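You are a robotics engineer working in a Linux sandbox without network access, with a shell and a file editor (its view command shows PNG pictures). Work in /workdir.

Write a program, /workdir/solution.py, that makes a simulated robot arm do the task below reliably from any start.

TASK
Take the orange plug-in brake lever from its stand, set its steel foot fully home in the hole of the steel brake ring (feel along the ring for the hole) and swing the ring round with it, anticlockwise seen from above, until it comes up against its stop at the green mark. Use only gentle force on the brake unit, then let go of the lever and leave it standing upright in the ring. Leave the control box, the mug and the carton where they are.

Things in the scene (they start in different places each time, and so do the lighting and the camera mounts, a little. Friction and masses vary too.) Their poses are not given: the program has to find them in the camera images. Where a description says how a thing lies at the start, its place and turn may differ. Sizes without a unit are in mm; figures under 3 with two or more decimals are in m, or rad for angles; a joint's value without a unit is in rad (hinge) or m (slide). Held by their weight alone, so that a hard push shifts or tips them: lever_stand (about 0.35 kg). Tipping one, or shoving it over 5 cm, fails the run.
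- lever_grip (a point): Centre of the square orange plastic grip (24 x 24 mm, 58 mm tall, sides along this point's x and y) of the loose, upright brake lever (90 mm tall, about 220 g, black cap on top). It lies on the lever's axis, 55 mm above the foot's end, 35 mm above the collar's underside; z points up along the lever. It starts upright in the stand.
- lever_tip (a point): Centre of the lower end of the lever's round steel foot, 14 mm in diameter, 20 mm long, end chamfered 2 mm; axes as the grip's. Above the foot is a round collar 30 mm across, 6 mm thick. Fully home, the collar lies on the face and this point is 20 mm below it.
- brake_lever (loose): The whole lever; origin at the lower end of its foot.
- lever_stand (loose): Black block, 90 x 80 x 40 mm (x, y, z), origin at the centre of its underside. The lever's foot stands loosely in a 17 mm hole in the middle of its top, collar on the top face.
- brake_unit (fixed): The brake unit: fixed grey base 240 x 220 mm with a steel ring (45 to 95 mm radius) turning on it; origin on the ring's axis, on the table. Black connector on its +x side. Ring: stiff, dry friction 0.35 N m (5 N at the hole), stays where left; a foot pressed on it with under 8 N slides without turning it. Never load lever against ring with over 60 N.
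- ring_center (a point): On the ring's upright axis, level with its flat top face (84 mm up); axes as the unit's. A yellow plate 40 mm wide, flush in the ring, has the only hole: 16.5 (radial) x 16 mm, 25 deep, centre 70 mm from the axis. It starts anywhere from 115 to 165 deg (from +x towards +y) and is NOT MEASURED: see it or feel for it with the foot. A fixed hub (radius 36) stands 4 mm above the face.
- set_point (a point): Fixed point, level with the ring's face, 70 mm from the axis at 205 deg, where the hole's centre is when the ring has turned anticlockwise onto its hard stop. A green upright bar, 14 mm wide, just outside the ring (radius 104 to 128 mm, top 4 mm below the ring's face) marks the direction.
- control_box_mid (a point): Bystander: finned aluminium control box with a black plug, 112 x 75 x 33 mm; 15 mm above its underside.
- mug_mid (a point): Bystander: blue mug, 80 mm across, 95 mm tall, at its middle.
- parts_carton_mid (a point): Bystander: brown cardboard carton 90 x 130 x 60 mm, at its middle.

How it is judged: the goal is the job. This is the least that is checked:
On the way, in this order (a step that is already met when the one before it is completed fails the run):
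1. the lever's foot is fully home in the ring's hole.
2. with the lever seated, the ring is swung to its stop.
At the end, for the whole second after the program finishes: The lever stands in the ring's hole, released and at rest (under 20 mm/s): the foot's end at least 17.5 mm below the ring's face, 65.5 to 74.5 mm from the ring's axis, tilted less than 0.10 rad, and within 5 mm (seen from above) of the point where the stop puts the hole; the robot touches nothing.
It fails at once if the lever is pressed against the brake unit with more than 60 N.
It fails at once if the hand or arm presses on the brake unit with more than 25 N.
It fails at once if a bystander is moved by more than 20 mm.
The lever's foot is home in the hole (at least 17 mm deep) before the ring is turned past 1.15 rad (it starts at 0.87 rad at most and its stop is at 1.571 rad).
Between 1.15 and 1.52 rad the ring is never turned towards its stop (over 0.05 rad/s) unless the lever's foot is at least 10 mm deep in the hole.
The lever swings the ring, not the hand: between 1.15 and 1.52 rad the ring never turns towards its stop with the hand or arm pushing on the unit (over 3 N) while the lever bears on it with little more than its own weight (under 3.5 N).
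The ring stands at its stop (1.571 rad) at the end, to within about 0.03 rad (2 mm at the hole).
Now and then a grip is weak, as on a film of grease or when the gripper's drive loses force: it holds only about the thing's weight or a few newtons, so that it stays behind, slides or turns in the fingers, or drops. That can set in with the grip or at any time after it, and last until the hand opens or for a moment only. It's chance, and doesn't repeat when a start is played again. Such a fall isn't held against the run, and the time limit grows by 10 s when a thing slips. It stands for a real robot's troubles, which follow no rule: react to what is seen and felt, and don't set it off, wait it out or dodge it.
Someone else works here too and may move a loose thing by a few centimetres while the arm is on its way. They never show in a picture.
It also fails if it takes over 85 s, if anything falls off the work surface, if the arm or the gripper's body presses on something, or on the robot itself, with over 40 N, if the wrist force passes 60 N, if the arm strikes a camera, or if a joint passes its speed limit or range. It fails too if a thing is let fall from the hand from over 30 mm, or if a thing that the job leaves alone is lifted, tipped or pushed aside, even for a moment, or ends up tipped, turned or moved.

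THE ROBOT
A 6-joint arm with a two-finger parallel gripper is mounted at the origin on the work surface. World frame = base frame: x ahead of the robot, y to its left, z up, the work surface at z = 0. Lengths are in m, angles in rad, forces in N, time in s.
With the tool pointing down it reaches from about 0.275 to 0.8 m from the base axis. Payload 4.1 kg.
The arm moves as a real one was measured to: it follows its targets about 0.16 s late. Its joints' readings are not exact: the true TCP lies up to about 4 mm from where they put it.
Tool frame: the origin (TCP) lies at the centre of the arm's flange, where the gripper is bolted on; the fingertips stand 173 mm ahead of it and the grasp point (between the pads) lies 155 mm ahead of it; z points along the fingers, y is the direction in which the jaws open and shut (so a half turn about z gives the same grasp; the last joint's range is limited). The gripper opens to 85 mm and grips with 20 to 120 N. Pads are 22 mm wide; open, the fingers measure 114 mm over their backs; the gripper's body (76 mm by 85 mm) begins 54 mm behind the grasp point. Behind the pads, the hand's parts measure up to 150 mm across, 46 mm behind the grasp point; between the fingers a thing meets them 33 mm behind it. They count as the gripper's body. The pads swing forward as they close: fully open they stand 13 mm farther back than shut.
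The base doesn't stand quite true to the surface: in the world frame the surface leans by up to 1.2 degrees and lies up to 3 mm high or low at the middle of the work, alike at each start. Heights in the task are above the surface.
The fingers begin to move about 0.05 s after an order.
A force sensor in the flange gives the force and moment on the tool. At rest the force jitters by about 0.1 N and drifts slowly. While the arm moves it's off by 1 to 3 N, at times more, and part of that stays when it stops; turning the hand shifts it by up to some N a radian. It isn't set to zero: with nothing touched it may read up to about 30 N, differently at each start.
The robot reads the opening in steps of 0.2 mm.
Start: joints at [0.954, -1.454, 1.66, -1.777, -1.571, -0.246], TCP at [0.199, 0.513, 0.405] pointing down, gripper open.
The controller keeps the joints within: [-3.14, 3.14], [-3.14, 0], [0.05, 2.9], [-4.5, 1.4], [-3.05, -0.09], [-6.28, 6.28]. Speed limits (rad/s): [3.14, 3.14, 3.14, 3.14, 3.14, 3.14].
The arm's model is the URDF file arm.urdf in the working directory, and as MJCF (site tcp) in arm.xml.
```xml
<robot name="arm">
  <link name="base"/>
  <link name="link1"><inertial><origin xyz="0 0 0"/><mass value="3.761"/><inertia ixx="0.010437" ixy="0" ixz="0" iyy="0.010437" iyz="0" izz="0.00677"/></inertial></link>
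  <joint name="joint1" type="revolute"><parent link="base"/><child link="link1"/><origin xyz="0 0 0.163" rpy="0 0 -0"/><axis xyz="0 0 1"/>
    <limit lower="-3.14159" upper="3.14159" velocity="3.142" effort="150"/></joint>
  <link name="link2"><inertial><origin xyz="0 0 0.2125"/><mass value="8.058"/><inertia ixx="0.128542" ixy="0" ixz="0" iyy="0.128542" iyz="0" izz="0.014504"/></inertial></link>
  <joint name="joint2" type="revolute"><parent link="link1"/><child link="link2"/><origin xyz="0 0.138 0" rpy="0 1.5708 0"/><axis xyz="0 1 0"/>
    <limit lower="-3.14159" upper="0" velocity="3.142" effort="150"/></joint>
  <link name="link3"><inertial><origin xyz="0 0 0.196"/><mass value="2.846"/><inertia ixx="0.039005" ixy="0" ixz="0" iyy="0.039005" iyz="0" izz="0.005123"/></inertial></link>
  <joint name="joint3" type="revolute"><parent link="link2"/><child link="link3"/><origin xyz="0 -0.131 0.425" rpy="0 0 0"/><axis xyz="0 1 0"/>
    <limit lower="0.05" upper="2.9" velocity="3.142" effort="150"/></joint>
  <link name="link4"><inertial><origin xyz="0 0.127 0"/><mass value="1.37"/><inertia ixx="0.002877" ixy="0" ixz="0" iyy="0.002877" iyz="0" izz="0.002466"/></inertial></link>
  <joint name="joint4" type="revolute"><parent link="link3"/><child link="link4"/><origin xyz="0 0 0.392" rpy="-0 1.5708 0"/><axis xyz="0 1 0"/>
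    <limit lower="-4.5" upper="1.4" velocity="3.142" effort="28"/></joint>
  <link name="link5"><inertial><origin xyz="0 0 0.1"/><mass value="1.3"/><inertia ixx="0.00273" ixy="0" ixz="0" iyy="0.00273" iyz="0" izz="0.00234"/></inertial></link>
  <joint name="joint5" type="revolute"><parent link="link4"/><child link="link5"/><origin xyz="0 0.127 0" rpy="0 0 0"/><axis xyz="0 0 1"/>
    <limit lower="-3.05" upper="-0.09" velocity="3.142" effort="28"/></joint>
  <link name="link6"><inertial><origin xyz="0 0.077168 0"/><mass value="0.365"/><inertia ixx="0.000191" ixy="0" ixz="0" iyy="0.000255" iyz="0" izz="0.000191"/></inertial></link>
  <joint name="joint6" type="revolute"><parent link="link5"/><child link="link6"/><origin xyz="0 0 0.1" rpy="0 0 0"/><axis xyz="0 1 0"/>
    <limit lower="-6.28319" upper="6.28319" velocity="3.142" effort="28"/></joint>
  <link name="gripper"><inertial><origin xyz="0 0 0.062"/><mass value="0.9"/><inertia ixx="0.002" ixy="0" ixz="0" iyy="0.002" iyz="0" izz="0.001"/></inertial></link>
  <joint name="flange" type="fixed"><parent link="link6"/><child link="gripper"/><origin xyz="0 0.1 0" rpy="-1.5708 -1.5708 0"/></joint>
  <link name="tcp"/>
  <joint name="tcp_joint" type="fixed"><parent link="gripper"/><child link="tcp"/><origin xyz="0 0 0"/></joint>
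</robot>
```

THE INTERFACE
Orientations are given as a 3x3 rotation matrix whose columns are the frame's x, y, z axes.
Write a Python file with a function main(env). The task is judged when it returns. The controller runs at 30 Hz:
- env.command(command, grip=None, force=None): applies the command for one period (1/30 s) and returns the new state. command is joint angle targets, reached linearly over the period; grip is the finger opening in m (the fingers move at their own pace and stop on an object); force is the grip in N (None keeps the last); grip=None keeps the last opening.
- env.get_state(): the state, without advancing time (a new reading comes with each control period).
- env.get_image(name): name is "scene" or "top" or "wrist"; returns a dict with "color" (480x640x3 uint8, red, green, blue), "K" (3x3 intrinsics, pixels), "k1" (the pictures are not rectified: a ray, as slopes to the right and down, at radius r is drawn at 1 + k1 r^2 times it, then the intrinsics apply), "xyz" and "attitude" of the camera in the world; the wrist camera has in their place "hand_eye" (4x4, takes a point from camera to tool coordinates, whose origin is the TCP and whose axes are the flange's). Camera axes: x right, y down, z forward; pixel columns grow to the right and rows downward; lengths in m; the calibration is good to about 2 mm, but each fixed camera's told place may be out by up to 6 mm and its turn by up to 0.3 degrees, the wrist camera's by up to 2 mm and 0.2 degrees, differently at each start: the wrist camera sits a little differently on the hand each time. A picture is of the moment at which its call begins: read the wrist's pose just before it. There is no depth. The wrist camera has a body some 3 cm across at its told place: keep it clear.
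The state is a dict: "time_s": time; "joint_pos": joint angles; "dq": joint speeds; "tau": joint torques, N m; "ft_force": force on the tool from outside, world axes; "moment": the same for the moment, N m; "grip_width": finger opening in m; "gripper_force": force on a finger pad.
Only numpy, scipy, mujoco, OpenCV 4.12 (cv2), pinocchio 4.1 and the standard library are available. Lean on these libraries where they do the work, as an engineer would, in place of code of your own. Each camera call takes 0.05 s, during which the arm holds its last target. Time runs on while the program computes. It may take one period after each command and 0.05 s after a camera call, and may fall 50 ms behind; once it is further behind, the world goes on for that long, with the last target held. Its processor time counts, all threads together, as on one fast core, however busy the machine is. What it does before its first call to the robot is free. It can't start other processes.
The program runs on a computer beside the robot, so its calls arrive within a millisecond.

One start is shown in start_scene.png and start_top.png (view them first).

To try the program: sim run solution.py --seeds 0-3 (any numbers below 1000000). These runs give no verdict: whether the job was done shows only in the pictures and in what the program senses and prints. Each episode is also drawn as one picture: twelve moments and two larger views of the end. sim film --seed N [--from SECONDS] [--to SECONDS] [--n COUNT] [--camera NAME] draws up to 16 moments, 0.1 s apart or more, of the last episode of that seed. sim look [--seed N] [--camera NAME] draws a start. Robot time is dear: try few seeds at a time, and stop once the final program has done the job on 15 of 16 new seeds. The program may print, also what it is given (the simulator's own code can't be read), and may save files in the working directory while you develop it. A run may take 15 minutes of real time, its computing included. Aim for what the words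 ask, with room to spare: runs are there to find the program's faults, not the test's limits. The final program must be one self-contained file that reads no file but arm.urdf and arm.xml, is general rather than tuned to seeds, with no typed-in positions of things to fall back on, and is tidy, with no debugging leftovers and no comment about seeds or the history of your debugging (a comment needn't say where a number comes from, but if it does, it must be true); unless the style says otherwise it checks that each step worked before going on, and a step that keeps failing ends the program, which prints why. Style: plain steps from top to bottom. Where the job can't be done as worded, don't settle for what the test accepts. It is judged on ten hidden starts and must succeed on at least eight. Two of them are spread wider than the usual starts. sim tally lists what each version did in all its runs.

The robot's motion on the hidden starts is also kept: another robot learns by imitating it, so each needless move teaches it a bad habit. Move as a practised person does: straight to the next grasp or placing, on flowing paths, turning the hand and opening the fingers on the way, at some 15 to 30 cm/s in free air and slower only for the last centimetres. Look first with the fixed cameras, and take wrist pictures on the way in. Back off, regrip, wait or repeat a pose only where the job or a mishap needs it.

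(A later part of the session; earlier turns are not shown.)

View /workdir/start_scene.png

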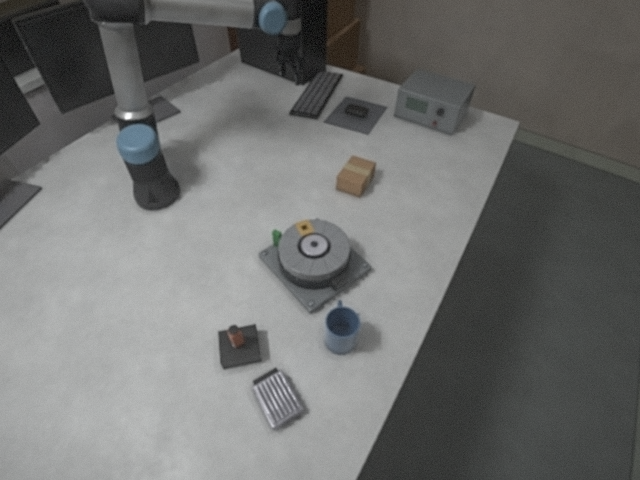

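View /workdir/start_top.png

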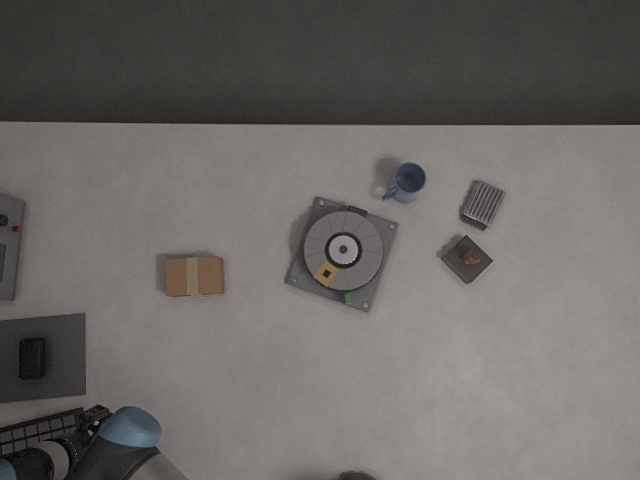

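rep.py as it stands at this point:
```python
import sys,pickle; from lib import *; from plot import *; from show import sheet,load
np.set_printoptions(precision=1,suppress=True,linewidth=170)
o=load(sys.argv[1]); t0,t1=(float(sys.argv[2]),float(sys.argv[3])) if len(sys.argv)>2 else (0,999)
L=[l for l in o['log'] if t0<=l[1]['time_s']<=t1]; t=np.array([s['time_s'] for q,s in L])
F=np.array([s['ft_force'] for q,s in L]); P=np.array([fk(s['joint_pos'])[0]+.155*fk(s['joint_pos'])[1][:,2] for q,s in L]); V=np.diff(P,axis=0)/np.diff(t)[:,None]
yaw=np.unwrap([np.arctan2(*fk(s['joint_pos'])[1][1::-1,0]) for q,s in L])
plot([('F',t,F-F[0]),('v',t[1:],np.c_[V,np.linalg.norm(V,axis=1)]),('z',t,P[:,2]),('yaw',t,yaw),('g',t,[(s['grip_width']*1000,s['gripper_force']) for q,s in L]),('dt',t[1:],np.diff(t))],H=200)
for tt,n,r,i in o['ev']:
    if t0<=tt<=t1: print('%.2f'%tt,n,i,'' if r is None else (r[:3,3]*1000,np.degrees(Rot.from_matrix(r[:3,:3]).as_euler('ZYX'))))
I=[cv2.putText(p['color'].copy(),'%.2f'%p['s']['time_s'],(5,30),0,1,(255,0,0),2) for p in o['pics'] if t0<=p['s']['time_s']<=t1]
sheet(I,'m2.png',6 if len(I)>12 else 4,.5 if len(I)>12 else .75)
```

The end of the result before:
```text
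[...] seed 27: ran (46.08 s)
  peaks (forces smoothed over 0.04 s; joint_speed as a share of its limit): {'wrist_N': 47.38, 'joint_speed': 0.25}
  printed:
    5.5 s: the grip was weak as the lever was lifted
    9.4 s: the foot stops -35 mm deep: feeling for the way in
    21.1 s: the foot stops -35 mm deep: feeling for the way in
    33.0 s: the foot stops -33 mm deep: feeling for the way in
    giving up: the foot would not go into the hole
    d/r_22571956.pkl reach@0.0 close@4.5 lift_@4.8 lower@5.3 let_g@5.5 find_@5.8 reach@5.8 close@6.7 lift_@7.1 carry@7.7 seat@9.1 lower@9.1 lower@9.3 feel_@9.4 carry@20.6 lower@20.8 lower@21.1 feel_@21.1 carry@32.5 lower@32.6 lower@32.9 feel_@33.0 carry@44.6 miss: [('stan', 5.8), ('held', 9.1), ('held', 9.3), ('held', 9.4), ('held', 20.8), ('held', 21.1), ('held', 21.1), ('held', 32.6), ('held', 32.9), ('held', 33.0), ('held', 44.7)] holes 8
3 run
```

```bash
cd /workdir; python3 rep.py d/r_22574527.pkl 7 23; cp m2.png a2.png;cp m.png a1.png; python3 rep.py d/r_22571956.pkl 8 10; cp m2.png b2.png; python3 rep.py d/r_22358510.pkl 14.5 36; cp m2.png c2.png; cp m.png c1.png;  python3 rep.py d/r_22634755.pkl 16 30 
```

View /workdir/a2.png

View /workdir/b2.png

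View /workdir/c2.png

View /workdir/c1.png

```text
7.15 see_held_lever 15 (array([-0.2, -1.3,  7.8]), array([  0.,  -0., 180.]))
7.15 see_hole 15 (array([572.9, -28.2,  89. ]), array([134.3,   0. ,   0. ]))
7.40 see_held_lever 16 (array([-5.4, -1.3, 48.1]), array([  0.,   2., 180.]))
7.40 see_hole 16 (array([572.4, -27.3,  87.5]), array([134.3,   0. ,   0. ]))
7.62 see_held_lever 17 (array([ 3.9, -1.3, 47.9]), array([  0. , -21.1, 180. ]))
7.62 see_hole 17 (array([572.4, -27.1,  87.5]), array([134.3,   0. ,   0. ]))
7.97 see_held_lever 18 (array([ 3.5, -1.3, 48.5]), array([  0. , -22.2, 180. ]))
7.97 see_hole 18 (array([572.4, -26.9,  87.1]), array([134.3,   0. ,   0. ]))
8.32 see_held_lever 19 (array([ 3.3, -1.3, 48.4]), array([  0. , -22.7, 180. ]))
8.32 see_hole 19 (array([572.6, -26.7,  85.9]), array([134.4,   0. ,   0. ]))
8.32 seat None 
8.32 lower None 
8.63 see_held_lever 20 (array([ 4.4, -1.3, 48.5]), array([  0. , -20.4, 180. ]))
8.63 see_hole 20 (array([572.7, -26.8,  84.6]), array([134.5,   0. ,   0. ]))
8.63 lower None 
9.68 see_held_lever 21 (array([ 5.4, -1.3, 47.7]), array([  0. , -19.9, 180. ]))
9.68 feel_for_hole None 
21.00 carry None 
21.13 see_held_lever 22 (array([ 3.5, -1.3, 48.4]), array([  0. , -22.3, 180. ]))
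21.13 see_hole 22 (array([572.8, -26.8,  85.9]), array([134.5,   0. ,   0. ]))
21.32 see_held_lever 23 (array([ 4.4, -1.3, 48.5]), array([  0. , -20.3, 180. ]))
21.32 see_hole 23 (array([572.8, -26.8,  84.6]), array([134.4,   0. ,   0. ]))
21.50 see_held_lever 24 (array([ 4.5, -1.3, 48.4]), array([  0. , -20.4, 180. ]))
21.50 see_hole 24 (array([572.9, -26.9,  83.1]), array([134.5,   0. ,   0. ]))
21.50 lower None 
21.78 see_held_lever 25 (array([ 4.4, -1.3, 48.4]), array([  0. , -20.4, 180. ]))
21.78 see_hole 25 (array([572.7, -26.9,  84.2]), array([134.5,   0. ,   0. ]))
21.78 lower None 
22.77 see_held_lever 26 (array([ 5. , -1.3, 48. ]), array([  0. , -20.2, 180. ]))
22.77 feel_for_hole None 
8.07 see_held_lever 16 (array([0. , 1.7, 8.2]), array([  0. ,   0.1, 180. ]))
8.07 see_hole 16 
8.42 see_held_lever 17 (array([0.1, 1.7, 8.2]), array([  0. ,   0.1, 180. ]))
8.42 see_hole 17 
8.77 see_held_lever 18 (array([0.2, 1.7, 7.9]), array([  0.,   0., 180.]))
8.77 see_hole 18 (array([624.8,  -4.5,  88.1]), array([145.6,   0. ,   0. ]))
9.12 see_held_lever 19 
9.12 see_hole 19 (array([624.1,  -3.3,  86.9]), array([145.6,   0. ,   0. ]))
9.12 seat None 
9.12 lower None 
9.33 see_held_lever 20 
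9.33 see_hole 20 (array([623.7,  -3. ,  85.8]), array([145.5,   0. ,   0. ]))
9.33 lower None 
9.42 see_held_lever 21 
9.42 feel_for_hole None 
14.70 see_fallen_lever 34 (array([547. , -96. ,  18.7]), array([-114.9,   81.9,  144.7]))
14.98 see_fallen_lever 35 (array([546.9, -96. ,  18.9]), array([-111.4,   80.9,  147.7]))
15.27 see_fallen_lever 36 (array([546.9, -96.1,  19.1]), array([-112.3,   79.8,  146.7]))
15.38 see_fallen_lever 37 (array([546.9, -96.1,  19.2]), array([-110. ,   79.4,  148.9]))
15.38 close_on None 
15.63 see_held_lever 38 (array([ 7.3, -2.8, 16.7]), array([  0. ,  63.4, 180. ]))
16.62 see_held_lever 39 (array([ 6.7, -2.8, 17.6]), array([  0. ,  56.3, 180. ]))
16.62 carry None 
16.97 see_held_lever 40 (array([ 6.5, -2.8, 17.7]), array([  0. ,  55.4, 180. ]))
16.97 see_hole 40 
17.32 see_held_lever 41 (array([ 7. , -2.8, 17.4]), array([  0. ,  56.9, 180. ]))
17.32 see_hole 41 
17.67 see_held_lever 42 (array([ 7.6, -2.8, 17.7]), array([  0. ,  60.1, 180. ]))
17.67 see_hole 42 
18.02 see_held_lever 43 (array([ 6.8, -2.8, 17.9]), array([  0. ,  61.2, 180. ]))
18.02 see_hole 43 (array([494.4, 193.5,  88.7]), array([117.2,   0. ,   0. ]))
18.20 see_held_lever 44 (array([ 7.3, -2.8, 17.4]), array([  0. ,  57.7, 180. ]))
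18.20 see_hole 44 (array([493.8, 194. ,  88. ]), array([117.2,   0. ,   0. ]))
18.20 seat None 
18.20 lower None 
18.42 see_held_lever 45 (array([ 8. , -2.8, 16.6]), array([  0. ,  57.8, 180. ]))
18.42 see_hole 45 
18.42 lower None 
19.33 see_held_lever 46 (array([ 6.8, -2.8, 15.8]), array([  0. ,  57.2, 180. ]))
19.33 feel_for_hole None 
27.58 lower None 
28.68 see_held_lever 47 (array([ 7.7, -2.8, 16.8]), array([  0. ,  57.1, 180. ]))
28.68 let_go None 
29.07 find_again None 
29.10 see_standing_lever 48 (array([492.1, 192.8, 123.2]), array([127.8,   0. ,   0. ]))
29.10 reach_for None 
29.85 see_standing_lever 49 
30.13 see_standing_lever 50 
30.42 see_standing_lever 51 
30.70 see_standing_lever 52 
30.98 see_standing_lever 53 
31.27 see_standing_lever 54 
31.55 see_standing_lever 55 
31.83 see_standing_lever 56 
32.08 let_go None 
32.22 find_again None 
32.25 see_standing_lever 57 
32.25 see_standing_lever 57 
33.98 reach_for None 
34.30 see_standing_lever 60 
34.62 see_standing_lever 61 
34.93 see_standing_lever 62 
35.25 see_standing_lever 63 
35.57 see_standing_lever 64 
35.85 let_go None 
35.98 find_again None 
16.27 see_fallen_lever 38 (array([461.6, -19.5,  19.6]), array([-127.3,   78.8,  142.5]))
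16.52 see_fallen_lever 39 (array([461.6, -19.5,  20. ]), array([-123.7,   78.8,  145.9]))
16.52 close_on None 
16.77 see_held_lever 40 (array([ 7.6, -1.4, 16.1]), array([  0. ,  63.6, 180. ]))
17.78 see_held_lever 41 (array([ 7.5, -1.4, 16.3]), array([  0. ,  60.5, 180. ]))
17.78 carry None 
18.13 see_held_lever 42 (array([ 7.4, -1.4, 16.2]), array([  0. ,  60.3, 180. ]))
18.13 see_hole 42 
18.48 see_held_lever 43 (array([ 6.7, -1.4, 15. ]), array([  0. ,  58.3, 180. ]))
18.48 see_hole 43 
18.83 see_held_lever 44 (array([ 6.4, -1.4, 14.9]), array([  0. ,  58.6, 180. ]))
18.83 see_hole 44 (array([599.8, 127.2,  91.5]), array([169.7,   0. ,   0. ]))
19.18 see_held_lever 45 (array([ 7.1, -1.4, 18.4]), array([  0. ,  73.2, 180. ]))
19.18 see_hole 45 (array([599. , 126.4,  90.9]), array([170.3,   0. ,   0. ]))
19.53 see_held_lever 46 (array([ 7.8, -1.4, 16.2]), array([  0. ,  61.1, 180. ]))
19.53 see_hole 46 
19.88 see_held_lever 47 (array([ 6.7, -1.4, 15.1]), array([  0. ,  57.4, 180. ]))
19.88 see_hole 47 
20.10 see_held_lever 48 
20.10 see_hole 48 
20.10 seat None 
20.10 lower None 
20.38 see_held_lever 49 (array([ 7. , -1.4, 14.7]), array([  0. ,  57.4, 180. ]))
20.38 see_hole 49 
20.38 lower None 
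21.20 see_held_lever 50 (array([ 6.8, -1.4, 14.8]), array([  0. ,  56.6, 180. ]))
21.20 feel_for_hole None 
27.85 lower None 
29.02 see_held_lever 51 (array([ 7.2, -1.4, 16.3]), array([  0. ,  58.6, 180. ]))
29.02 let_go None 
29.40 find_again None 
29.43 see_standing_lever 52 (array([598.3, 127. , 125.8]), array([-165.6,    0. ,    0. ]))
29.43 reach_for None
```

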